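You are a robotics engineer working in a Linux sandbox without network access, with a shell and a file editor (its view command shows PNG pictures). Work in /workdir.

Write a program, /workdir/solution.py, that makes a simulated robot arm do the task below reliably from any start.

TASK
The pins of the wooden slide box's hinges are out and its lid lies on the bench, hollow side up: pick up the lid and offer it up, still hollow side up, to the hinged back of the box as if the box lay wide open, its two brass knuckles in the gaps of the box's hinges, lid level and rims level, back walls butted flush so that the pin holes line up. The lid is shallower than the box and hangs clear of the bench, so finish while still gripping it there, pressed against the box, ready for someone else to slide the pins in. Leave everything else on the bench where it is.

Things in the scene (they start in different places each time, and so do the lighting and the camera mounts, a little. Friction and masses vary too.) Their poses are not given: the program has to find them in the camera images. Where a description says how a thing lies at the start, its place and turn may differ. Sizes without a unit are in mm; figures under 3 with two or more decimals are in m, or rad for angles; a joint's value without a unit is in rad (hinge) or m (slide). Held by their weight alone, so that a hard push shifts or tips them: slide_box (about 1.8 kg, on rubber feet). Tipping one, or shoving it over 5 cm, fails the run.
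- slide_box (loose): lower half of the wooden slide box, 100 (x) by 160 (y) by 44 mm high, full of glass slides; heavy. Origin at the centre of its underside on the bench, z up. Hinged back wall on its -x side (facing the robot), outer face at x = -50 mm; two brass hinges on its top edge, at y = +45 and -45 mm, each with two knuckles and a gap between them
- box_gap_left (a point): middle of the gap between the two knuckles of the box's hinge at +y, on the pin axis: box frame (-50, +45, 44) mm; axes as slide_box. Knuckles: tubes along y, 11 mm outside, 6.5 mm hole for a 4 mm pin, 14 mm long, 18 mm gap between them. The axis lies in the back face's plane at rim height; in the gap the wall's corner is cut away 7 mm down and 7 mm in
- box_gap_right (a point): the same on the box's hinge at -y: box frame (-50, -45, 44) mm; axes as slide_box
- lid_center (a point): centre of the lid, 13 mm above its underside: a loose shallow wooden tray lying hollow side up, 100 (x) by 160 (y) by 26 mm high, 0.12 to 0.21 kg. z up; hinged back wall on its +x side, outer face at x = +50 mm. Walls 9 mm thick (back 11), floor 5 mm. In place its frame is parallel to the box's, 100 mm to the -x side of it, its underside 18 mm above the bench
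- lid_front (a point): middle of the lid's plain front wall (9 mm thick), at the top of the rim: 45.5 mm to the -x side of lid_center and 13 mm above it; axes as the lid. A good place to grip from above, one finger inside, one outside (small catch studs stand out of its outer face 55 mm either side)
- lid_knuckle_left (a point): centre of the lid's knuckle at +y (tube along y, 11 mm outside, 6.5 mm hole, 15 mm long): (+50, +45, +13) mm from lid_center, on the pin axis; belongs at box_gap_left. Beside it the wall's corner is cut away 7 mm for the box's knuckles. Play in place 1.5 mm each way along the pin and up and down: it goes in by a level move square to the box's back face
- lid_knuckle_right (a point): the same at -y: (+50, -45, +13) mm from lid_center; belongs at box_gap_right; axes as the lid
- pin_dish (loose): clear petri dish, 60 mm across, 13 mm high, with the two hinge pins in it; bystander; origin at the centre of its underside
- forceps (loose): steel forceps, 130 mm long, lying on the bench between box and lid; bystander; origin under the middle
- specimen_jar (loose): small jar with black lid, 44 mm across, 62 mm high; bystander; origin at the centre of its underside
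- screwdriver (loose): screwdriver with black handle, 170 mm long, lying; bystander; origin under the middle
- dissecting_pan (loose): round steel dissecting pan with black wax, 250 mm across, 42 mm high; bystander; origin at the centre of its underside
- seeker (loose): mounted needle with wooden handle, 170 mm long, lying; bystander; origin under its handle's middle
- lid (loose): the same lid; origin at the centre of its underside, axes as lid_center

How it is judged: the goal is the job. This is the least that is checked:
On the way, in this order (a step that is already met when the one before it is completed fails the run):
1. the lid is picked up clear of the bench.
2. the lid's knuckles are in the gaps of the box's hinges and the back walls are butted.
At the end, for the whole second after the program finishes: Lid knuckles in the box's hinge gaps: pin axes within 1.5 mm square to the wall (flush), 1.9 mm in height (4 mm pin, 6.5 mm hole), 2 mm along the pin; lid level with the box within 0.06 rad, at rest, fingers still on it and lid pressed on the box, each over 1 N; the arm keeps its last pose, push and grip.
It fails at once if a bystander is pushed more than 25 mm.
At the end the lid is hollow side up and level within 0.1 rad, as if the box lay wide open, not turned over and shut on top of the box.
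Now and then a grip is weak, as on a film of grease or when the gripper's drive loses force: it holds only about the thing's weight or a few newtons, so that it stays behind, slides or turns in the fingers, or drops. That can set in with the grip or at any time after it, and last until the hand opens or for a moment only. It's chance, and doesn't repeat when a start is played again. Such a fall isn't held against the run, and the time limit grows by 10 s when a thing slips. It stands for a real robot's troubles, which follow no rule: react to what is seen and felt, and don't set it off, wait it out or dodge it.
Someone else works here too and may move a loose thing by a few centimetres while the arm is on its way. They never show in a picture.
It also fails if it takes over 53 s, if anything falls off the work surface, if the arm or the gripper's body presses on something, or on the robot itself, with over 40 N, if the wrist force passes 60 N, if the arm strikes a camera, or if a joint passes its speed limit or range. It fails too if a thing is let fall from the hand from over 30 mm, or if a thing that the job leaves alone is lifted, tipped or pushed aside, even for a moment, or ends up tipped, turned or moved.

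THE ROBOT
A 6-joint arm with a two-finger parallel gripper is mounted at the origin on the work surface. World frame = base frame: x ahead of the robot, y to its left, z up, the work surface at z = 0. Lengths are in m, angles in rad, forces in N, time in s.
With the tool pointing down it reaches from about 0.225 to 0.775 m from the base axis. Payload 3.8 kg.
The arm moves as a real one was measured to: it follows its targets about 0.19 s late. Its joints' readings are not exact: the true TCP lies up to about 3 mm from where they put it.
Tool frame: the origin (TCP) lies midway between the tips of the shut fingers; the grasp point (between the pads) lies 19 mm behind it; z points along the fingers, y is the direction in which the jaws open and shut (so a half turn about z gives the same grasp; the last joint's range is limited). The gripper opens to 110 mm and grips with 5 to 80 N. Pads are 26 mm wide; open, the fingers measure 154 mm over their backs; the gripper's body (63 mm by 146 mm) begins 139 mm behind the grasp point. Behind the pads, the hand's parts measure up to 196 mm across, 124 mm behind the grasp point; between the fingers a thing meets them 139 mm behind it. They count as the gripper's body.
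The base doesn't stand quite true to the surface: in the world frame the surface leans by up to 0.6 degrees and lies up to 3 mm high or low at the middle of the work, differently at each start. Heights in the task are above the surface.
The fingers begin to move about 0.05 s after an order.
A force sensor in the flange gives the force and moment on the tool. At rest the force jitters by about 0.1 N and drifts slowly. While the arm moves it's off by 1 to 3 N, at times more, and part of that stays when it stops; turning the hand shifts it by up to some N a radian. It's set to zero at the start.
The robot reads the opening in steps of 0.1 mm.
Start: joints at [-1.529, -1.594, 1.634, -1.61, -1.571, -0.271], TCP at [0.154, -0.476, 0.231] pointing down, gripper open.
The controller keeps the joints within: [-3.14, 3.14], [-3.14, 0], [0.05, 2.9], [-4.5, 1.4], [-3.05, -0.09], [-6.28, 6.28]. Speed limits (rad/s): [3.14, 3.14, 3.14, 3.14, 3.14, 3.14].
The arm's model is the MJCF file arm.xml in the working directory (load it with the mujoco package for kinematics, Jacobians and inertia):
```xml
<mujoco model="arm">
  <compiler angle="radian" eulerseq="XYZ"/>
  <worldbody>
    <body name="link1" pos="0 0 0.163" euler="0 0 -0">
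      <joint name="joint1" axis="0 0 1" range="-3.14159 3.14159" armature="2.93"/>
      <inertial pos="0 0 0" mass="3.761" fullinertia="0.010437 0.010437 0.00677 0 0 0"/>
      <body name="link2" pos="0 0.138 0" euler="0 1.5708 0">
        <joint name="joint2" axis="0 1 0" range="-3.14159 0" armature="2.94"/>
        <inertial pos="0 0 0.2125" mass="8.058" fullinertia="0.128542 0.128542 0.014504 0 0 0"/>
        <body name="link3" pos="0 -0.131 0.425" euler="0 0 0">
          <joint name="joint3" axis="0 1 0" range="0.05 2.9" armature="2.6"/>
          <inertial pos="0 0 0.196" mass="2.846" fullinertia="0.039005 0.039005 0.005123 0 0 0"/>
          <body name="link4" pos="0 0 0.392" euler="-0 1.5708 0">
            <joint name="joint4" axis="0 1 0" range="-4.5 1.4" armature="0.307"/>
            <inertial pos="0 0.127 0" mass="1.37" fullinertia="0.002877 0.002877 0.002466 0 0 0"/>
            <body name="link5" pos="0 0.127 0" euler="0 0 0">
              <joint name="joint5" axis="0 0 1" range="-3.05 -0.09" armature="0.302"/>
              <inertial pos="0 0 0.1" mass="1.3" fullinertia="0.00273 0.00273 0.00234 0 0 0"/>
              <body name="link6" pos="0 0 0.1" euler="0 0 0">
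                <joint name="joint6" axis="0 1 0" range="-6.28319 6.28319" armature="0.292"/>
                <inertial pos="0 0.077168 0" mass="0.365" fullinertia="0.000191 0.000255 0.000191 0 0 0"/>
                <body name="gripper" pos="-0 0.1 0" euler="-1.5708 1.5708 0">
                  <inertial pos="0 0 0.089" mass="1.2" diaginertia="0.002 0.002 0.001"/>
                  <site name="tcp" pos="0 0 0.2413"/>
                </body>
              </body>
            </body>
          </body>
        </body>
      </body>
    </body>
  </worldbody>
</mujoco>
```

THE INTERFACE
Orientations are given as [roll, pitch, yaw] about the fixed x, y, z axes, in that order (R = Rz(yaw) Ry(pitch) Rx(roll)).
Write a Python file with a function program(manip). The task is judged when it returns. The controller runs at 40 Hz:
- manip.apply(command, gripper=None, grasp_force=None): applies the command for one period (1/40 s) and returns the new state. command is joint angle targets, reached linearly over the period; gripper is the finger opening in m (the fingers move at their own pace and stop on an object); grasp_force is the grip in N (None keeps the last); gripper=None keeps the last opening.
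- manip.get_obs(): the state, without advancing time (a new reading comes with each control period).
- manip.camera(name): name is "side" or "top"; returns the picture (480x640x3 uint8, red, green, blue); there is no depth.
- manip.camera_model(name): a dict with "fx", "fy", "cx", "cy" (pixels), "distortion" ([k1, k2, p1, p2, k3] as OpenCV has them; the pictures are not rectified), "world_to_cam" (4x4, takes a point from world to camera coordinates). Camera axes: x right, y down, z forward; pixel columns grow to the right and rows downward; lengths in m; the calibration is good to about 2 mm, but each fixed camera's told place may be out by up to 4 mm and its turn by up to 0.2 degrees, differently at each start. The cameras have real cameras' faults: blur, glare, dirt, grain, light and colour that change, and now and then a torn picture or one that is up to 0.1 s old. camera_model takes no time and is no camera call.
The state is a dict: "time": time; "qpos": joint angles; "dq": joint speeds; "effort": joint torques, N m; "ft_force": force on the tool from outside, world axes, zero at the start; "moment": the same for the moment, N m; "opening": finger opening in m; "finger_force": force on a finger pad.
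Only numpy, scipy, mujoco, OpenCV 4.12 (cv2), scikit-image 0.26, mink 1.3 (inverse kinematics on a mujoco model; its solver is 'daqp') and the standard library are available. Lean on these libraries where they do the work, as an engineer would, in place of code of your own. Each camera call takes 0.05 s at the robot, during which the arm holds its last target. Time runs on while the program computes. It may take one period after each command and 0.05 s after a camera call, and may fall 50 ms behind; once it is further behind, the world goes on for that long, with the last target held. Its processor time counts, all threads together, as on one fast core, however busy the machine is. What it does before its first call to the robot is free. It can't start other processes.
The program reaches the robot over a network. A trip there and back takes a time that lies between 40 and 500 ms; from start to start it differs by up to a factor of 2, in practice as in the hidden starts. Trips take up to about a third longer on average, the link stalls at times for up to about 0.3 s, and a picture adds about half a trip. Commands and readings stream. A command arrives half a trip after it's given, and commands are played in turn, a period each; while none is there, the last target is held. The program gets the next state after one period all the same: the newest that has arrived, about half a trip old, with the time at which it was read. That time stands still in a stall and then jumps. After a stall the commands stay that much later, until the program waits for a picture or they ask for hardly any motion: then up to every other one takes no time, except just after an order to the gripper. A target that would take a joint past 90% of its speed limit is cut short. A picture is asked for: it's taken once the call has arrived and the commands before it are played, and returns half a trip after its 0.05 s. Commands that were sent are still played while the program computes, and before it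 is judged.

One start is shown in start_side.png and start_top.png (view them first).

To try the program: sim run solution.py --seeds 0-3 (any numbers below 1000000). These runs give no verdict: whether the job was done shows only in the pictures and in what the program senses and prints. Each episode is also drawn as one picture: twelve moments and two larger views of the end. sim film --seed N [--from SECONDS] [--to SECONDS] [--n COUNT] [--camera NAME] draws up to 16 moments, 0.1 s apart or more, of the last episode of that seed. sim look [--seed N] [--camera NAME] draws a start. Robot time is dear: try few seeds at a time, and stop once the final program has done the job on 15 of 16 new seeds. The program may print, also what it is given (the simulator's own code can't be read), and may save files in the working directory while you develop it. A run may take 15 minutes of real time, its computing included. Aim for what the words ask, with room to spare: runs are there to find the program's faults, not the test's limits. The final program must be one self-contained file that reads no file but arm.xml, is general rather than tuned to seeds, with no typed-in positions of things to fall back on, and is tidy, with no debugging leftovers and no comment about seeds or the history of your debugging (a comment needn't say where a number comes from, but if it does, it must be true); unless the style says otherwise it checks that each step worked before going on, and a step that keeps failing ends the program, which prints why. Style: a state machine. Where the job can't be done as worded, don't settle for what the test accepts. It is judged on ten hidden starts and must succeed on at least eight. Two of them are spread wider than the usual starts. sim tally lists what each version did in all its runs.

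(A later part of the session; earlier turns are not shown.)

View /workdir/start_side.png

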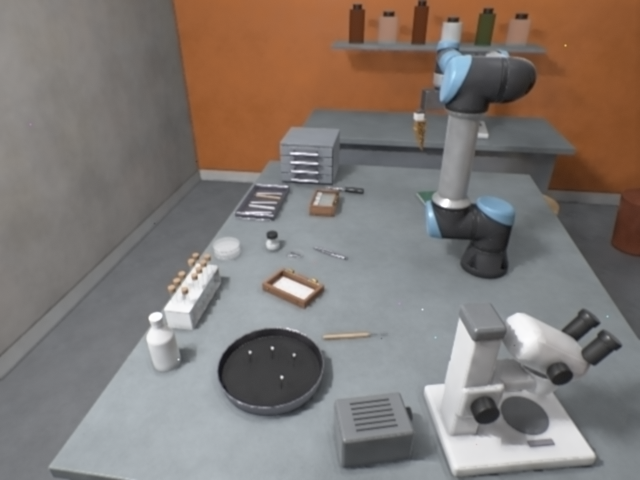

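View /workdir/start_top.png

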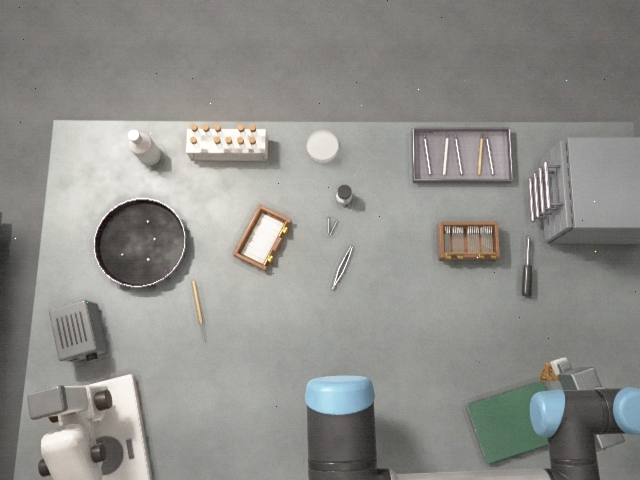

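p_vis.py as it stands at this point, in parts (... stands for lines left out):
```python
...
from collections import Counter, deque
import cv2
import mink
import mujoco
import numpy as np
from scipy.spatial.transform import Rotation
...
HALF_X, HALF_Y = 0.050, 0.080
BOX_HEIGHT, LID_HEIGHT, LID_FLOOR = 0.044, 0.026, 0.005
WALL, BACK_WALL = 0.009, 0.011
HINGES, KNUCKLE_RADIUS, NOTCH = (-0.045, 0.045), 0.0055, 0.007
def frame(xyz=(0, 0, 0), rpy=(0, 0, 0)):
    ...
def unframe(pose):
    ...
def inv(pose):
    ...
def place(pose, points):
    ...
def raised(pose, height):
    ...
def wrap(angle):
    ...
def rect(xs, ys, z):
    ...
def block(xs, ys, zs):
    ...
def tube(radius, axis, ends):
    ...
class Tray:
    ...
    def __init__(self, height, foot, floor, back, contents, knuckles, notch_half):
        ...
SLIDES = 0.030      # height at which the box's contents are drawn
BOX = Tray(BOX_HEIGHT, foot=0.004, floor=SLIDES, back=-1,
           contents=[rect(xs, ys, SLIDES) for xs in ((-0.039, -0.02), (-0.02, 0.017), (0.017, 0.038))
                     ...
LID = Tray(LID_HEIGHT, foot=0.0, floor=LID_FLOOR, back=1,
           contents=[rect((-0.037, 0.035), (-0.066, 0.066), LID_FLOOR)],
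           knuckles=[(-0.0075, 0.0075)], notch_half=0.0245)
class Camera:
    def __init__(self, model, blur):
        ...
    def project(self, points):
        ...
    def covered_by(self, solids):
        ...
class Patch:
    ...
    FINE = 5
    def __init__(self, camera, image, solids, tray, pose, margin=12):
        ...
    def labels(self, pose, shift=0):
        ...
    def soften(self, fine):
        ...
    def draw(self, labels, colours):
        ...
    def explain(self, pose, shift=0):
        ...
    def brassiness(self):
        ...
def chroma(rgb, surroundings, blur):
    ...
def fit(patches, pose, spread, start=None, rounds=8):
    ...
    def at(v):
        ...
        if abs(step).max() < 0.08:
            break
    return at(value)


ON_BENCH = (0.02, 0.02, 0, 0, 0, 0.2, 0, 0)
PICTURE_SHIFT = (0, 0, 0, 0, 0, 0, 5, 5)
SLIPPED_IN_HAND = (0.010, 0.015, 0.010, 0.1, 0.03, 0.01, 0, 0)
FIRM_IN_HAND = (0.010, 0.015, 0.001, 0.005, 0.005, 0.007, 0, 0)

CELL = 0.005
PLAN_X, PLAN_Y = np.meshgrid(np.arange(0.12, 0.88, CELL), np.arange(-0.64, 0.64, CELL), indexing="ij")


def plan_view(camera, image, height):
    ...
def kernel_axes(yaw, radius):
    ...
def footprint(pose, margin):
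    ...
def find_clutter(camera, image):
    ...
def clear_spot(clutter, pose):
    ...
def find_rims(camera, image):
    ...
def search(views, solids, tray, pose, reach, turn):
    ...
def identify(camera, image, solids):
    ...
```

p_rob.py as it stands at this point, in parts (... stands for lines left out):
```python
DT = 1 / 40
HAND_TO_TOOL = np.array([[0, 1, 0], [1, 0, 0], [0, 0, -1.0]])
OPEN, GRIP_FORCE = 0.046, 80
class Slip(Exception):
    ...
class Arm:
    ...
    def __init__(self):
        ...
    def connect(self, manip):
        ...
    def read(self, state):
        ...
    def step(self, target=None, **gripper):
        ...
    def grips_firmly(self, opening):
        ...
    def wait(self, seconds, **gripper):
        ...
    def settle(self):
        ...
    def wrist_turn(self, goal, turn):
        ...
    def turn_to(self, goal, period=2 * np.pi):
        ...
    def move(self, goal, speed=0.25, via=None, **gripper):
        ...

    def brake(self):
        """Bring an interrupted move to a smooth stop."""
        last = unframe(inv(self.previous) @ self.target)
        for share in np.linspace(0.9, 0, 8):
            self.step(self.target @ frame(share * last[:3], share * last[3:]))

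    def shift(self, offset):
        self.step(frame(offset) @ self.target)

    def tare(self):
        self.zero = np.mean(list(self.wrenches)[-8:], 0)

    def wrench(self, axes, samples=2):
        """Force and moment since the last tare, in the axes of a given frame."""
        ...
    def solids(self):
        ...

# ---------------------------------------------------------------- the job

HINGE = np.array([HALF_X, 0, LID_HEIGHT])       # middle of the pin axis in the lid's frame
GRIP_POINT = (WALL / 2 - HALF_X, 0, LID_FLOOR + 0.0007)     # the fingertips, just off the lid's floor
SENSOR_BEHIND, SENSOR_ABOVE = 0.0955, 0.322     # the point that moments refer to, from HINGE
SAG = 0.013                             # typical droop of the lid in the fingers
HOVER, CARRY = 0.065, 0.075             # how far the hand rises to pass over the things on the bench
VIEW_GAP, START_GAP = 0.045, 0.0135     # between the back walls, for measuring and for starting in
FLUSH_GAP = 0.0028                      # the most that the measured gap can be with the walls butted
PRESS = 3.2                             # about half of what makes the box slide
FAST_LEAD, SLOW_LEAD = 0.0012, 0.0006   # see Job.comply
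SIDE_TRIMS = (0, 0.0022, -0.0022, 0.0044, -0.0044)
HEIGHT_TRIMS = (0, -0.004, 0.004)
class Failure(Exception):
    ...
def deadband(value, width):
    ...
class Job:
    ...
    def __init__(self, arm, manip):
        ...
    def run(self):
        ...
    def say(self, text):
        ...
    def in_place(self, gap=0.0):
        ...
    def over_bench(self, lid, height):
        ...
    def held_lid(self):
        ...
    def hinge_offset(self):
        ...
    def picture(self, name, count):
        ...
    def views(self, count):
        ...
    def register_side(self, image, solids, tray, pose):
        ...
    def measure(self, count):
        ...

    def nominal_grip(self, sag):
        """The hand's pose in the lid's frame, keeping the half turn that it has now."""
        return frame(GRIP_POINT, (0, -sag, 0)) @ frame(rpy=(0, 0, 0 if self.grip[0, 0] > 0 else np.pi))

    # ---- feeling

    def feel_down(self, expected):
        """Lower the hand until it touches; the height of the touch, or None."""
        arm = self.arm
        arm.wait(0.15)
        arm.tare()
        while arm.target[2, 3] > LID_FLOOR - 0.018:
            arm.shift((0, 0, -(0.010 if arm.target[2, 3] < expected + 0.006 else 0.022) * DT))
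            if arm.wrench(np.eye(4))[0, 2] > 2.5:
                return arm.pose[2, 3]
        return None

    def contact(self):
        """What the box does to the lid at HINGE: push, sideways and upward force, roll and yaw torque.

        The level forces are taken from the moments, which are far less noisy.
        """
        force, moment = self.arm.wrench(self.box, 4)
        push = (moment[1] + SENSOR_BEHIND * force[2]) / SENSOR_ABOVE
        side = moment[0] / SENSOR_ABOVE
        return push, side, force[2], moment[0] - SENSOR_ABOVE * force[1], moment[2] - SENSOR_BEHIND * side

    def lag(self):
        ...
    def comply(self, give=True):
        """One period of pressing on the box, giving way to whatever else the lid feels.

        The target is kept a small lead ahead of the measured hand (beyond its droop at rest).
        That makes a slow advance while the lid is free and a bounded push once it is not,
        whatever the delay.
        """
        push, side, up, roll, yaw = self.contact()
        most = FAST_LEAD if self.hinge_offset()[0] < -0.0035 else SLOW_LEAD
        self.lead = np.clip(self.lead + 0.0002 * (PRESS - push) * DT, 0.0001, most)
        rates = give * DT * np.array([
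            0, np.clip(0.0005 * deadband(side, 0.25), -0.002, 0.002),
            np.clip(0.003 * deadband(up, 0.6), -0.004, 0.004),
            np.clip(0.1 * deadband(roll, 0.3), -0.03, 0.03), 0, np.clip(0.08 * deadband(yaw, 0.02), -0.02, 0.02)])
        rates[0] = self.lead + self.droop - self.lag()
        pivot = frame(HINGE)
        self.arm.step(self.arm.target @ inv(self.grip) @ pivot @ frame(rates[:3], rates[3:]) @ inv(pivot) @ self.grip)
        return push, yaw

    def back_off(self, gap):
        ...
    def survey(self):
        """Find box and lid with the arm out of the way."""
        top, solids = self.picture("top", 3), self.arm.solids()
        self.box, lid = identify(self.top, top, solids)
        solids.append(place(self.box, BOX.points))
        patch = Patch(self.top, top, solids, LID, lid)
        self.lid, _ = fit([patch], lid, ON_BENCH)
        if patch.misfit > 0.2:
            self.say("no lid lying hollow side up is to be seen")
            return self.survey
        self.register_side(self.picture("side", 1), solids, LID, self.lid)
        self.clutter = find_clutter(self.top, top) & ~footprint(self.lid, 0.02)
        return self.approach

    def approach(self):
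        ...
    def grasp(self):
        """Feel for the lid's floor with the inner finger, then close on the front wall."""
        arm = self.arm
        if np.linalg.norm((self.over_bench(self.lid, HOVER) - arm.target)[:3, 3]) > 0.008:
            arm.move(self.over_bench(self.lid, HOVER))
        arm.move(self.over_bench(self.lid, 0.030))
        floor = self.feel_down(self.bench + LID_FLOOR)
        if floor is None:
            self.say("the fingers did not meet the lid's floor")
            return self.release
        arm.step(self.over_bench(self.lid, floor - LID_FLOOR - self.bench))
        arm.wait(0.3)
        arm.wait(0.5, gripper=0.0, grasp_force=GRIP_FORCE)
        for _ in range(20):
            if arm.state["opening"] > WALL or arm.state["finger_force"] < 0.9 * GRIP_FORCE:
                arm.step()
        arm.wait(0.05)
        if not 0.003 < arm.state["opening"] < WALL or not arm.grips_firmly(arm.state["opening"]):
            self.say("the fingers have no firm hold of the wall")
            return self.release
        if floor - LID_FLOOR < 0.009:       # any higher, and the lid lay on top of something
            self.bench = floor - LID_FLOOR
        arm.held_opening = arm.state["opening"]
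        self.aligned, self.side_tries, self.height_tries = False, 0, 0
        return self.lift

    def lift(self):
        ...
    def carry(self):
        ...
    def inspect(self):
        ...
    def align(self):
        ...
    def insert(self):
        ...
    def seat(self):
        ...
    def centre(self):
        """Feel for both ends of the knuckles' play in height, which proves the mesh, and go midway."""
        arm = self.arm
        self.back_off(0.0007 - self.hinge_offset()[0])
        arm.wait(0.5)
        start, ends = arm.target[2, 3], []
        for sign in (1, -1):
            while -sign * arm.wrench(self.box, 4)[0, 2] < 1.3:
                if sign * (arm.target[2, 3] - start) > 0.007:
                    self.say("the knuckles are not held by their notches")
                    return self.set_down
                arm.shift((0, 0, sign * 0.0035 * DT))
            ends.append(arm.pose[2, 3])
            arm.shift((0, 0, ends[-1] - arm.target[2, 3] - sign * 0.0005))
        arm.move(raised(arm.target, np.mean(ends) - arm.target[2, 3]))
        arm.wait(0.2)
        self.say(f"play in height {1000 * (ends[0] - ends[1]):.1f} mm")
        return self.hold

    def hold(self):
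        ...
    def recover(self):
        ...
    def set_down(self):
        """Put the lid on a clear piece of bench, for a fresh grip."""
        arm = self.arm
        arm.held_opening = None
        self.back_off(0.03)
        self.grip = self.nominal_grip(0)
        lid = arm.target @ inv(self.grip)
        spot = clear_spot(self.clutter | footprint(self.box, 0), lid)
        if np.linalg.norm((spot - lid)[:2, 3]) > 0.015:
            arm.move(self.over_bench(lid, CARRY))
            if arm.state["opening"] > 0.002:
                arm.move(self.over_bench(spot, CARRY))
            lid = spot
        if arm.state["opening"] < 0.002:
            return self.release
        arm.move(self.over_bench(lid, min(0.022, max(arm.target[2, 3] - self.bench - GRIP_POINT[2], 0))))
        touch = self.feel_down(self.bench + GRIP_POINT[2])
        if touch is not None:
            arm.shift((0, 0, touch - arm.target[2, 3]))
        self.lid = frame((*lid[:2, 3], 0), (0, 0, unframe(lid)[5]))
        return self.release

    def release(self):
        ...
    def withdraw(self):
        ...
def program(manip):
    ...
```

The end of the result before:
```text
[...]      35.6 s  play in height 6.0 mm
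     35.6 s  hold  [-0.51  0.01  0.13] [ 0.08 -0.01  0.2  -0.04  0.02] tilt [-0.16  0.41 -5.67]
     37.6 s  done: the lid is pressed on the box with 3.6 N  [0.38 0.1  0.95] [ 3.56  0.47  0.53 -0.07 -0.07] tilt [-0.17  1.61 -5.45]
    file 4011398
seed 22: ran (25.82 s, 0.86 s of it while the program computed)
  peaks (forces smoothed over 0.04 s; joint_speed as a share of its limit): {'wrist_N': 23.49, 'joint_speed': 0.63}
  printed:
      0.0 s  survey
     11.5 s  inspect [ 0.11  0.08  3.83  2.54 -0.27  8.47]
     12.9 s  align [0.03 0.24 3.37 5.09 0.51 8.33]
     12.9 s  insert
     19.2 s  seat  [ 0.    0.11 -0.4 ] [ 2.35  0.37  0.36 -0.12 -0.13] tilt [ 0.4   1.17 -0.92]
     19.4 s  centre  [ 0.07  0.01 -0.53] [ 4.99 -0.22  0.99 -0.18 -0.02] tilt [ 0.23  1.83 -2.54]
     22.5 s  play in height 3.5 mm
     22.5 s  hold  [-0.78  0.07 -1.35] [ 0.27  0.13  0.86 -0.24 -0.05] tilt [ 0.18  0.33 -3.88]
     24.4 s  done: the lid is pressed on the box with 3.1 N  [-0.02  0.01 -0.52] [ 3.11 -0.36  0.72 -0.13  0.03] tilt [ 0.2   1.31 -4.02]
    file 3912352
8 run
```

```bash
cd /workdir; cat > peak.py <<'E'
import pickle,numpy as np,sys
np.set_printoptions(precision=1,suppress=True,linewidth=200)
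for k in sys.argv[1:]:
    L=pickle.load(open(f'data/r{k}.pkl','rb'))['log']; F=np.array([l[3]['ft_force'] for l in L]); i=np.linalg.norm(F,axis=1).argmax(); print(k)
    for tag,T,H,o in L[i-26:i+8:2]: print(tag,round(o['time'],2),'%.1f'%(T[2,3]*1e3),H[:3,3]*1e3,o['ft_force'],round(o['opening']*1e3,1),round(o['finger_force'],1))
E
python peak.py 3608176 3408175 3912352; python - <<'E'
import pickle,numpy as np
np.set_printoptions(precision=1,suppress=True,linewidth=200)
for k in(4011398,3608176):
  L=pickle.load(open(f'/workdir/data/r{k}.pkl','rb'))['log']
  last=None
  for i,(tag,T,H,o) in enumerate(L):
    k=(tag,round(o['opening']*1e3,1),round(o['finger_force']/3))
    if k!=last and o['opening']<0.012 and o['time']<21: print(tag,round(o['time'],2),H[:3,3]*1e3,round(o['opening']*1e3,1),round(o['finger_force'],1))
    last=k
E
python plot.py 3408175 3608176 3711390 3811393 4011398 3508179
```

View /workdir/pics/e.png

```text
3608176
set_down 12.93 15.4 [454.5 163.8  21.7] [ 0.8 -0.1 -0.7] 3.4 80.0
set_down 12.97 14.3 [454.5 163.8  20.6] [ 0.5 -0.  -1. ] 3.4 80.0
set_down 13.02 13.2 [454.5 163.8  19.7] [ 1.1 -0.4 -0.8] 3.4 80.0
set_down 13.07 12.1 [454.5 163.8  18.5] [ 0.5 -0.2 -0.2] 3.4 80.0
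set_down 13.12 11.0 [454.6 163.8  17.4] [ 0.6  0.1 -0. ] 3.4 80.0
set_down 13.17 9.9 [454.6 163.8  16.5] [ 0.5 -0.   0.5] 3.4 80.0
set_down 13.22 8.8 [454.6 163.8  15.4] [ 0.5 -0.1  0.3] 3.4 80.0
set_down 13.28 8.3 [454.6 163.8  14.1] [0.6 0.1 0.6] 3.4 80.0
set_down 13.32 7.8 [454.6 163.8  13.1] [ 0.4 -0.2  0.6] 3.4 80.0
set_down 13.38 7.3 [454.6 163.8  12. ] [ 0.3 -0.2  0.2] 3.4 80.0
set_down 13.43 6.8 [454.8 163.8  11.1] [-4.7 -0.7 18.1] 3.5 80.0
release 13.47 11.1 [455.2 163.8  10.8] [-6.3 -1.  27.5] 3.5 80.0
release 13.53 11.1 [455.8 163.9  10.6] [-8.7 -0.7 37.9] 3.6 80.0
release 13.57 11.1 [456.1 163.9  10.4] [-11.   -0.8  45.2] 3.6 80.0
release 13.62 11.1 [456.3 163.9  10.5] [-8.4 -0.6 37. ] 4.4 49.9
release 13.68 11.1 [455.6 163.9  10.3] [ 0.2 -0.2 -0.2] 15.4 0.0
release 13.72 11.1 [454.8 163.8  10.1] [0.4 0.1 0.1] 32.3 0.0
3408175
grasp 7.68 -4.5 [ 641.5 -289.6    1.2] [-2.6 -1.1  1. ] 46.0 0.0
grasp 7.72 -5.0 [ 641.5 -289.6    0.7] [-2.6 -1.3  0.7] 46.0 0.0
grasp 7.79 -5.5 [ 641.5 -289.6    0.1] [-2.6 -1.5  0.8] 46.0 0.0
grasp 7.84 -6.0 [ 641.5 -289.6   -0.4] [-2.3 -1.5  1.2] 46.0 0.0
grasp 7.89 -6.5 [ 641.5 -289.7   -0.9] [-2.6 -1.3  3.4] 46.0 1.3
grasp 7.94 -0.3 [ 641.6 -289.7   -1.2] [-3.7 -0.9  5.8] 46.0 2.6
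grasp 7.98 -0.3 [ 641.6 -289.7   -1.4] [-4.3 -0.1  8. ] 46.0 3.7
grasp 8.04 -0.3 [ 641.7 -289.8   -1.7] [-4.6  0.1 11.5] 46.0 5.4
grasp 8.09 -0.3 [ 641.8 -289.9   -2. ] [-5.5  0.6 14.2] 46.0 6.7
grasp 8.14 -0.3 [ 642.  -289.9   -2.2] [-5.8  0.6 17.3] 46.0 8.2
grasp 8.19 -0.3 [ 642.1 -290.    -2.4] [-6.3  0.7 20.5] 46.1 9.7
grasp 8.23 -0.3 [ 642.2 -290.1   -2.6] [-6.6  1.3 22.8] 46.1 10.9
grasp 8.29 -0.3 [ 642.3 -290.2   -2.8] [-7.4  1.6 26.6] 46.1 12.7
grasp 8.34 -0.3 [ 642.4 -290.2   -3. ] [-8.   1.9 29.3] 46.1 14.3
grasp 8.39 -0.3 [ 642.4 -290.2   -2.6] [-6.4  0.7 22.2] 46.1 10.8
grasp 8.44 -0.3 [ 642.2 -290.1   -1.8] [-3.7 -0.8 11.6] 46.0 5.5
grasp 8.49 -0.3 [ 642.1 -290.    -1.2] [-1.8 -1.5  6.1] 46.0 2.7
3912352
grasp 6.91 -0.0 [685.8  72.8   4.9] [2.1 0.7 0.4] 46.0 0.0
grasp 6.96 -0.5 [685.8  72.8   4.4] [2.4 1.2 0.5] 46.0 0.0
grasp 7.01 -1.0 [685.8  72.8   3.9] [2.3 0.9 0.6] 46.0 0.0
grasp 7.06 -1.5 [685.8  72.8   3.4] [2.2 0.9 0.1] 46.0 0.0
grasp 7.12 -2.0 [685.8  72.8   2.8] [2.  0.8 0.6] 46.0 0.0
grasp 7.16 -2.5 [685.8  72.8   2.4] [1.7 0.8 0.9] 46.0 0.1
grasp 7.22 -3.0 [685.9  72.8   1.9] [1.2 0.9 3.2] 46.0 1.5
grasp 7.25 2.6 [685.9  72.8   1.7] [0.9 0.9 5.1] 46.0 2.4
grasp 7.25 2.6 [685.9  72.8   1.7] [0.9 0.9 5.1] 46.0 2.4
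grasp 7.25 2.6 [685.9  72.8   1.7] [0.9 0.9 5.1] 46.0 2.4
grasp 7.42 2.6 [686.2  72.8   0.8] [-2.6  0.9 14.8] 46.0 7.3
grasp 7.47 2.6 [686.3  72.8   0.5] [-3.9  1.1 18.1] 46.1 9.0
grasp 7.51 2.6 [686.4  72.8   0.3] [-3.8  1.2 20.9] 46.1 10.3
grasp 7.56 2.6 [686.5  72.8   0.1] [-5.1  1.2 23.9] 46.1 11.7
grasp 7.62 2.6 [686.5  72.8   0.4] [-3.7  1.  18.5] 46.1 9.3
grasp 7.66 2.6 [686.4  72.8   1.1] [-1.3  1.2 10.7] 46.1 5.4
grasp 7.71 2.6 [686.2  72.8   1.6] [0.4 1.5 5.3] 46.0 2.6
grasp 7.22 [ 534.1 -113.4    6.4] 8.5 5.6
grasp 7.24 [ 534.1 -113.3    6.5] 6.4 80.2
grasp 7.39 [ 534.1 -113.3    6.5] 5.4 60.7
grasp 7.52 [ 534.1 -113.3    6.5] 8.5 7.2
release 8.02 [ 534.1 -113.3    6.5] 8.5 7.0
release 8.13 [ 534.1 -113.3    6.5] 10.0 0.2
grasp 13.15 [ 539.2 -106.     6.1] 8.5 5.6
grasp 13.17 [ 539.2 -106.     6.1] 6.2 50.3
grasp 13.2 [ 539.2 -106.     6.1] 4.7 80.1
grasp 13.22 [ 539.2 -106.     6.1] 4.6 80.0
grasp 13.29 [ 539.2 -106.     6.1] 4.8 71.2
grasp 13.32 [ 539.2 -106.     6.1] 5.6 56.3
grasp 13.35 [ 539.2 -106.     6.1] 5.7 53.5
grasp 13.38 [ 539.2 -106.     6.1] 5.8 52.6
grasp 13.4 [ 539.2 -106.     6.1] 5.8 52.2
release 13.94 [ 539.2 -106.     6.1] 5.8 52.0
release 14.07 [ 539.2 -106.     6.1] 7.5 12.9
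grasp 19.2 [548.8 -90.    5.9] 8.5 5.6
grasp 19.22 [548.9 -89.9   5.9] 6.2 50.4
grasp 19.25 [548.9 -89.9   5.9] 4.7 80.1
grasp 19.27 [548.9 -89.9   5.9] 4.6 80.1
lift 19.5 [548.9 -89.9   5.9] 4.6 80.1
carry 20.2 [549.2 -90.1  62.5] 4.6 80.0
grasp 7.9 [ 594.9 -264.2    3.2] 10.0 0.1
grasp 7.92 [ 595.  -264.1    3.2] 6.4 78.1
grasp 7.95 [ 594.9 -264.1    3.2] 6.4 80.0
lift 8.17 [ 594.9 -264.1    3.2] 6.4 80.0
carry 8.88 [ 595.1 -264.3   55. ] 6.4 80.0
carry 10.5 [463.2  94.4  78.3] 5.9 44.8
carry 10.53 [462.8  98.6  78.2] 7.3 19.0
carry 10.55 [462.5 102.3  78.2] 7.9 12.7
recover 10.57 [462.3 105.6  78.3] 7.7 11.1
recover 10.6 [462.1 108.5  78.2] 5.1 60.4
recover 10.62 [461.8 111.   78.2] 3.8 80.2
recover 10.65 [461.7 113.1  78.2] 3.5 80.1
recover 10.68 [461.6 114.9  78.2] 3.4 80.0
set_down 11.07 [461.2 121.6  78.2] 3.4 80.0
set_down 13.43 [454.8 163.8  11.1] 3.5 80.0
release 13.47 [455.2 163.8  10.8] 3.5 80.0
release 13.53 [455.8 163.9  10.6] 3.6 80.0
release 13.62 [456.3 163.9  10.5] 4.4 49.9
release 13.65 [456.2 163.9  10.6] 8.6 2.2
grasp 18.52 [449.6 164.    5.7] 8.5 5.1
grasp 18.54 [449.6 164.    5.8] 5.4 70.2
grasp 18.57 [449.6 164.    5.8] 4.7 80.0
grasp 18.59 [449.6 164.    5.8] 4.6 80.0
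lift 18.79 [449.6 164.    5.8] 4.6 80.0
carry 19.49 [450.  164.   57.5] 4.6 80.0
inspect 20.04 [453.8 141.2  80.5] 4.6 80.0
```

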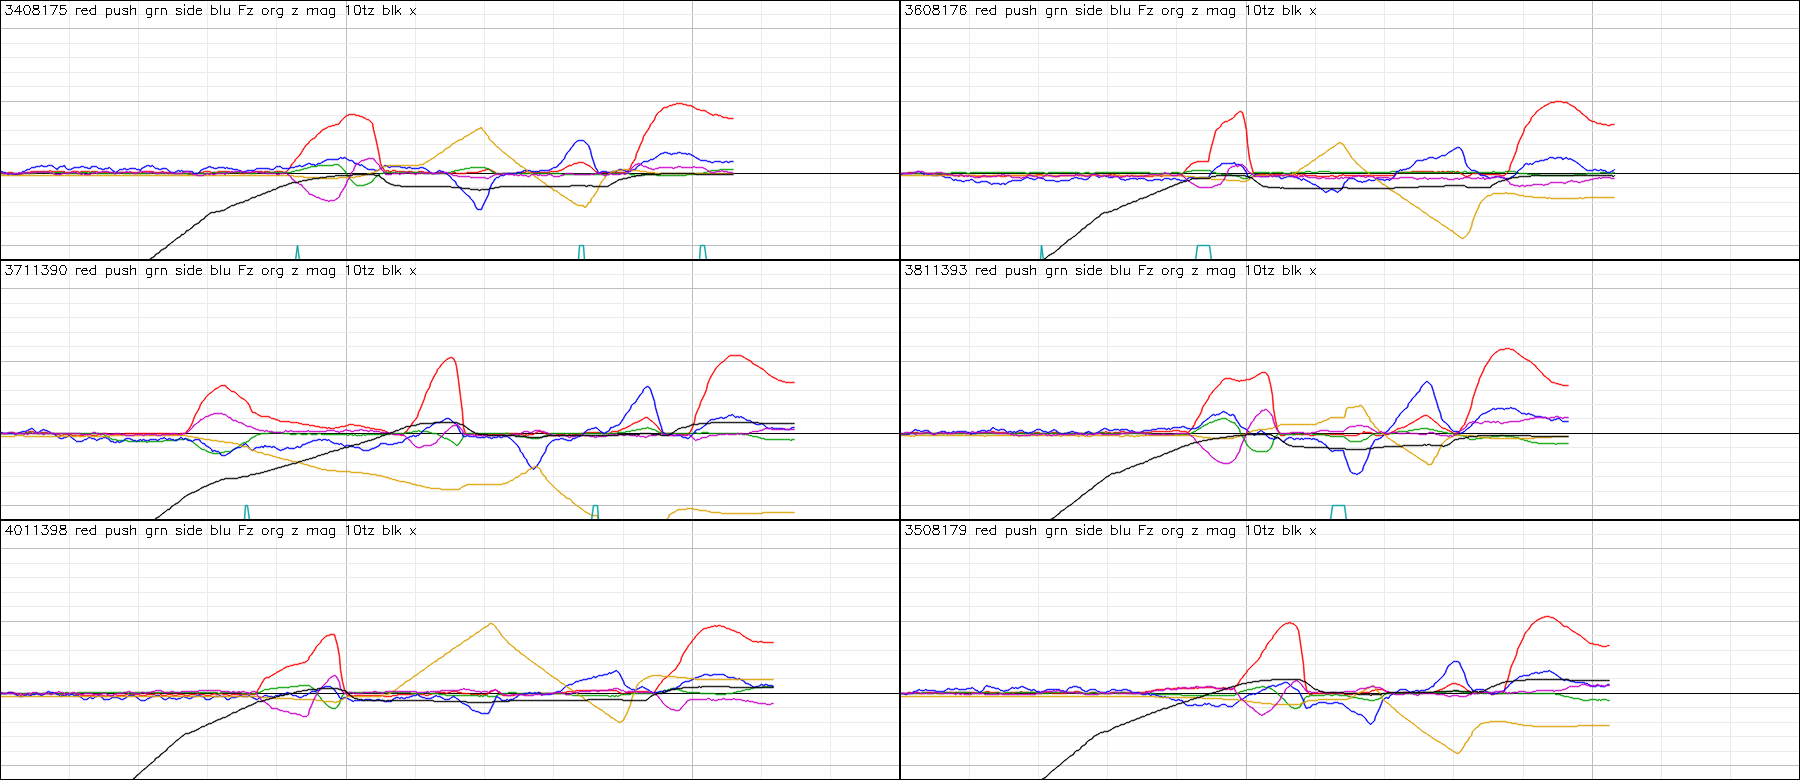

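```bash
cd /workdir; python - <<'E'
def sub(s,a,b):
    assert a in s,a
    return s.replace(a,b)
s=open('p_vis.py').read()
s=sub(s,"0.005, 0.005, 0.007, 0, 0)","0.005, 0.005, 0.012, 0, 0)"); s=sub(s,"0.1, 0.03, 0.01, 0, 0)","0.1, 0.03, 0.012, 0, 0)")
open('p_vis.py','w').write(s)
s=open('p_rob.py').read()
s=sub(s,'''    def shift(self, offset):
        self.step(frame(offset) @ self.target)
''','''    def creep(self, speed, lead):
        """One period up (or down), never more than `lead` ahead of the hand, which bounds a touch's force."""
        self.go_to_height(np.clip(self.target[2, 3] + speed * DT, self.pose[2, 3] - lead, self.pose[2, 3] + lead))

    def go_to_height(self, height):
        self.step(raised(self.target, height - self.target[2, 3]))
''')
a=s.index("    def feel_down"); b=s.index("    def contact(")
s=s[:a]+'''    def feel_down(self, slow_below):
        """Lower the hand until it touches; the height of the touch, or None."""
        arm = self.arm
        arm.wait(0.2)
        arm.tare()
        for _ in range(round(8 / DT)):
            arm.creep(-0.022, 0.0022 if arm.target[2, 3] < slow_below else 0.005)
            if arm.wrench(np.eye(4))[0, 2] > 2.5:
                return arm.pose[2, 3]
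            if arm.pose[2, 3] < LID_FLOOR - 0.016:
                break
        return None

'''+s[b:]
s=sub(s,"floor = self.feel_down(self.bench + LID_FLOOR)","floor = self.feel_down(self.bench + LID_FLOOR + 0.004)")
s=sub(s,"arm.move(self.over_bench(self.lid, 0.030))","arm.move(self.over_bench(self.lid, 0.028))")
s=sub(s,"min(0.022, max(","min(0.016, max(")
s=sub(s,'''self.feel_down(self.bench + GRIP_POINT[2])
        if touch is not None:
            arm.shift((0, 0, touch - arm.target[2, 3]))''','''self.feel_down(np.inf)
        if touch is not None:
            arm.go_to_height(touch)''')
s=sub(s,'''        start, ends = arm.target[2, 3], []
        for sign in (1, -1):
            while -sign * arm.wrench(self.box, 4)[0, 2] < 1.3:
                if sign * (arm.target[2, 3] - start) > 0.007:
                    self.say("the knuckles are not held by their notches")
                    return self.set_down
                arm.shift((0, 0, sign * 0.0035 * DT))
            ends.append(arm.pose[2, 3])
            arm.shift((0, 0, ends[-1] - arm.target[2, 3] - sign * 0.0005))
''','''        start, ends = arm.pose[2, 3], []
        for sign in (1, -1):
            while -sign * arm.wrench(self.box, 4)[0, 2] < 1.3:
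                if sign * (arm.pose[2, 3] - start) > 0.008:
                    self.say("the knuckles are not held by their notches")
                    arm.move(raised(arm.target, start - arm.target[2, 3]))
                    return self.set_down
                arm.creep(sign * 0.0035, 0.0016)
            ends.append(arm.pose[2, 3])
            arm.go_to_height(ends[-1] - sign * 0.0005)
''')
s=sub(s,"np.clip(0.08 * deadband(yaw","np.clip(0.045 * deadband(yaw")
s=sub(s,"HOVER, CARRY = 0.065, 0.075 ","HOVER, CARRY = 0.065, 0.078 ")
s=sub(s,"if patch.misfit > 0.2:","if patch.misfit > 0.35:")
open('p_rob.py','w').write(s)
E
mk(){ cat p_vis.py p_rob.py p_dev.py > $1; cat >> $1; }
weak(){ mk $1 <<E
def setup(job,arm,tag):
    m=arm.manip; st=dict(n=0,done=False)
    class W:
        def apply(s,q,**g):
            if not st['done'] and tag[0]=='$2':
                st['n']+=1
                if st['n']==$3: g['grasp_force']=5; st['done']=True; print('INJECT')
            return m.apply(q,**g)
    arm.manip=W()
E
}
bias(){ mk $1 <<E
def setup(job,arm,tag):
    m0=job.measure
    def meas(c):
        g=m0(c); return None if g is None else frame(($2),($3))@g
    job.measure=meas
E
}
weak i1.py centre 30; weak i2.py carry 45; bias i3.py 0,0.0035,0 0,0,0; bias i4.py 0,0,0.008 0,0,0;  bias i5.py 0,0,0 0.05,0,0.025
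(sim run i1.py --seeds 23-24; sim run i2.py --seeds 25-26; sim run i3.py --seeds 27;  sim run i4.py --seeds 28; sim run i5.py --seeds 29) | grep -v drawn
```

```text
seed 23: stopped at 63.00 s: out of time (63.0 s, 2.0 s of it while the program computed)
  peaks (forces smoothed over 0.04 s; joint_speed as a share of its limit): {'wrist_N': 8.72, 'joint_speed': 0.45}; upsets: ['lid was moved 27 mm at 3.1 s']
  printed:
      0.0 s  survey
      9.4 s  the fingers have no firm hold of the wall
      9.4 s  release
     16.1 s  the fingers have no firm hold of the wall
     16.1 s  release
     25.4 s  inspect [ 1.82 -4.7  -0.33  7.75  2.25 -0.43]
     27.2 s  align [ 1.79 -4.56 -1.35  8.64 -1.58 -2.42]
     27.2 s  insert
     35.2 s  seat  [ 0.26 -0.02 -0.37] [ 1.98  0.45  0.35  0.08 -0.17] tilt [-0.17  1.12 -1.32]
     35.7 s  centre  [ 0.49 -0.03 -0.53] [ 3.79 -0.38  0.42  0.05 -0.02] tilt [-0.45  1.68 -4.22]
    INJECT
     36.6 s  the grip gave way
     36.6 s  recover
     37.1 s  set_down
     42.3 s  release
     51.0 s  inspect [ 1.9   0.3  -0.33  2.6   0.08  3.96]
     52.7 s  align [ 1.79  0.28 -0.76  0.44 -3.15  2.07]
     52.7 s  insert
     60.8 s  seat  [ 0.39 -0.03 -0.38] [ 2.06  0.39  0.17  0.15 -0.15] tilt [-0.19  1.17 -1.  ]
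     61.1 s  centre  [ 0.47 -0.06 -0.5 ] [ 3.61 -0.28  0.68  0.13 -0.02] tilt [-0.41  1.59 -2.2 ]
seed 24: ran (53.33 s, 1.26 s of it while the program computed)
  peaks (forces smoothed over 0.04 s; joint_speed as a share of its limit): {'wrist_N': 11.89, 'joint_speed': 0.61}; upsets: ['lid was moved 35 mm at 2.9 s']
  printed:
      0.0 s  survey
     12.6 s  inspect [-2.72 17.21  1.48  2.44 -0.53 15.3 ]
     14.3 s  align [-3.2  17.53  2.55  4.85  0.89 12.53]
     14.3 s  insert
     21.9 s  seat  [ 0.85  0.09 -0.34] [ 2.5   0.01  0.28 -0.03  0.02] tilt [ 0.4  1.1 -0.1]
     22.1 s  centre  [ 0.9   0.09 -0.43] [ 4.17  0.08  0.69 -0.    0.  ] tilt [ 0.44  1.52 -0.15]
    INJECT
     23.0 s  the grip gave way
     23.0 s  recover
     23.5 s  set_down
     29.3 s  release
     37.8 s  inspect [-3.47 -0.02  2.44  2.2   1.9   5.33]
     39.4 s  align [-3.21 -0.07  2.78  1.6   1.92 11.77]
     39.4 s  insert
     46.6 s  seat  [ 0.58  0.12 -0.37] [ 2.51  0.17  0.29 -0.09 -0.07] tilt [ 0.49  1.11 -0.1 ]
     46.7 s  centre  [ 0.62  0.11 -0.45] [ 4.09  0.19  0.71 -0.06 -0.05] tilt [ 0.51  1.5  -0.21]
     49.9 s  play in height 4.7 mm
     49.9 s  hold  [-0.12  0.04 -4.36] [ 0.64  0.41  2.74 -0.01 -0.01] tilt [ 0.1   0.01 -0.41]
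     51.9 s  done: the lid is pressed on the box with 3.7 N  [ 0.58  0.05 -1.9 ] [ 3.72 -0.32  0.09 -0.04 -0.03] tilt [ 0.41  1.49 -0.67]
    file 4120348
2 run
seed 25: ran (40.7 s, 0.86 s of it while the program computed)
  peaks (forces smoothed over 0.04 s; joint_speed as a share of its limit): {'wrist_N': 8.85, 'joint_speed': 0.44}
  printed:
      0.0 s  survey
    INJECT
     10.0 s  the grip gave way
     10.0 s  recover
     10.5 s  set_down
     14.9 s  release
     23.0 s  inspect [-5.33  2.21  2.85  1.33 -2.1  11.13]
     24.7 s  align [-4.96  2.52  1.78  2.22 -3.26  7.49]
     24.7 s  insert
     32.5 s  seat  [ 1.45  0.03 -0.45] [ 2.17  0.33  0.29  0.01 -0.16] tilt [-0.02  1.3  -0.13]
     33.6 s  centre  [ 1.99  0.03 -0.63] [ 4.28 -0.56  0.68  0.11 -0.02] tilt [-0.32  1.94 -7.53]
     37.3 s  play in height 4.6 mm
     37.3 s  hold  [ 1.22  0.1  -3.4 ] [ 1.33 -0.07  3.41  0.1   0.01] tilt [ 0.    0.02 -8.81]
     39.3 s  done: the lid is pressed on the box with 3.8 N  [ 1.99  0.11 -0.68] [ 3.76  0.12  0.32  0.13 -0.06] tilt [-0.13  1.85 -8.74]
    file 4324782
seed 26: ran (39.99 s, 0.89 s of it while the program computed)
  peaks (forces smoothed over 0.04 s; joint_speed as a share of its limit): {'wrist_N': 12.3, 'joint_speed': 0.38}
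  printed:
      0.0 s  survey
    INJECT
     10.6 s  the grip gave way
     10.6 s  recover
     11.1 s  set_down
     14.8 s  release
     22.7 s  inspect [-5.58 -0.4   3.09 -0.39  1.4   7.24]
     24.6 s  align [-4.45 -0.03  1.86  1.66  0.08  2.02]
     24.6 s  insert
     32.5 s  seat  [ 0.66  0.05 -0.81] [ 2.09  0.57  0.04  0.09 -0.15] tilt [ 0.07  1.26 -0.22]
     33.6 s  centre  [ 1.15  0.08 -1.  ] [ 4.32 -0.88  0.66  0.06  0.01] tilt [-0.35  1.92 -6.91]
     36.6 s  play in height 4.7 mm
     36.6 s  hold  [ 0.28  0.15 -4.79] [ 0.62 -0.09  1.31  0.07 -0.  ] tilt [-0.05  0.37 -8.19]
     38.6 s  done: the lid is pressed on the box with 3.4 N  [ 1.1   0.18 -2.93] [ 3.44  0.15  0.67  0.03 -0.05] tilt [-0.05  1.57 -8.13]
    file 4224781
2 run
seed 27: ran (32.61 s, 0.86 s of it while the program computed)
  peaks (forces smoothed over 0.04 s; joint_speed as a share of its limit): {'wrist_N': 12.47, 'joint_speed': 0.62}; upsets: ['lid was moved 32 mm at 2.8 s']
  printed:
      0.0 s  survey
     12.0 s  inspect [ 6.73 -2.44 -0.16  0.93 -1.42 13.58]
     13.6 s  align [ 6.94 -2.8  -1.28 -1.01 -0.47 12.59]
     13.6 s  insert
     17.4 s  knuckle meets knuckle  [-8.61  0.06 -0.5 ] [ 4.36 -0.13  1.05 -0.    0.03] tilt [ 0.18  1.65 -0.04]
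     17.6 s  insert
     19.7 s  knuckle meets knuckle  [-8.71  2.25 -0.52] [ 4.42 -0.17  0.86 -0.17  0.03] tilt [ 0.17  1.72 -0.05]
     19.9 s  insert
     26.2 s  seat  [ 1.5  -2.22 -0.47] [ 2.3  -0.56 -0.22  0.14  0.06] tilt [ 0.1   1.28 -0.07]
     26.3 s  centre  [ 1.53 -2.23 -0.58] [ 4.05 -0.43  0.81  0.13  0.05] tilt [ 0.12  1.61 -0.05]
     29.2 s  play in height 4.7 mm
     29.2 s  hold  [ 0.71 -2.26 -3.11] [ 0.04 -0.2   0.08  0.14  0.  ] tilt [0.05 0.27 0.37]
     31.2 s  done: the lid is pressed on the box with 3.2 N  [ 1.45 -2.28 -2.54] [ 3.18 -0.5   1.06  0.1   0.04] tilt [0.05 1.23 0.31]
    file 4428116
1 run
seed 28: ran (35.36 s, 1.42 s of it while the program computed)
  peaks (forces smoothed over 0.04 s; joint_speed as a share of its limit): {'wrist_N': 7.3, 'joint_speed': 0.35}
  printed:
      0.0 s  survey
     11.5 s  inspect [-4.21  4.12 -1.19  1.66  1.8   5.28]
     13.3 s  align [-4.05  3.97 -1.7   3.89 -2.95  1.61]
     13.3 s  insert
     19.9 s  the walls did not butt (gap 4.6 mm)  [-4.64 -0.3  -0.6 ] [ 4.7  -0.33 -0.19 -0.06 -0.06] tilt [-0.6   1.92 -8.73]
     20.8 s  align [-4.58  3.94 -1.61  3.96 -2.65  2.66]
     20.8 s  insert
     27.8 s  seat  [-0.88 -0.03 -6.56] [ 2.    0.42 -0.4   0.05 -0.18] tilt [-0.07  1.02 -2.07]
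     28.8 s  centre  [-0.39 -0.06 -6.75] [ 3.79 -0.84 -0.12 -0.11 -0.  ] tilt [-0.53  1.6  -9.43]
     31.9 s  play in height 4.8 mm
     31.9 s  hold  [-1.2   0.02 -9.11] [ 0.1  -0.06  0.19 -0.04 -0.  ] tilt [ -0.06   0.27 -10.91]
     33.9 s  done: the lid is pressed on the box with 3.8 N  [-0.38  0.06 -8.26] [ 3.84  0.37 -0.03 -0.11 -0.08] tilt [ -0.14   1.53 -10.65]
    file 4529532
1 run
seed 29: ran (31.95 s, 0.89 s of it while the program computed)
  peaks (forces smoothed over 0.04 s; joint_speed as a share of its limit): {'wrist_N': 8.74, 'joint_speed': 0.66}
  printed:
      0.0 s  survey
      7.9 s  the fingers have no firm hold of the wall
      7.9 s  release
     17.1 s  inspect [-2.68  6.77  3.36 14.72  1.17  2.42]
     18.7 s  align [-3.11  6.6   2.86 12.99  1.53  8.98]
     18.7 s  insert
     24.3 s  seat  [-2.14 -0.08  0.18] [ 2.2  -0.57  0.46 -0.09  0.1 ] tilt [-0.34  1.03  0.55]
     24.5 s  centre  [-2.06 -0.04  0.12] [ 3.75 -0.16  1.01 -0.08 -0.  ] tilt [-0.21  1.4   1.33]
     28.6 s  play in height 4.3 mm
     28.6 s  hold  [-2.99 -0.11  2.19] [ 0.71 -0.12  0.5  -0.33  0.04] tilt [-0.2   0.56  1.81]
     30.6 s  done: the lid is pressed on the box with 3.6 N  [-2.55 -0.09  2.6 ] [ 3.55 -0.05 -0.21 -0.29  0.03] tilt [-0.32  1.73  1.94]
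    file 4631356
1 run
```

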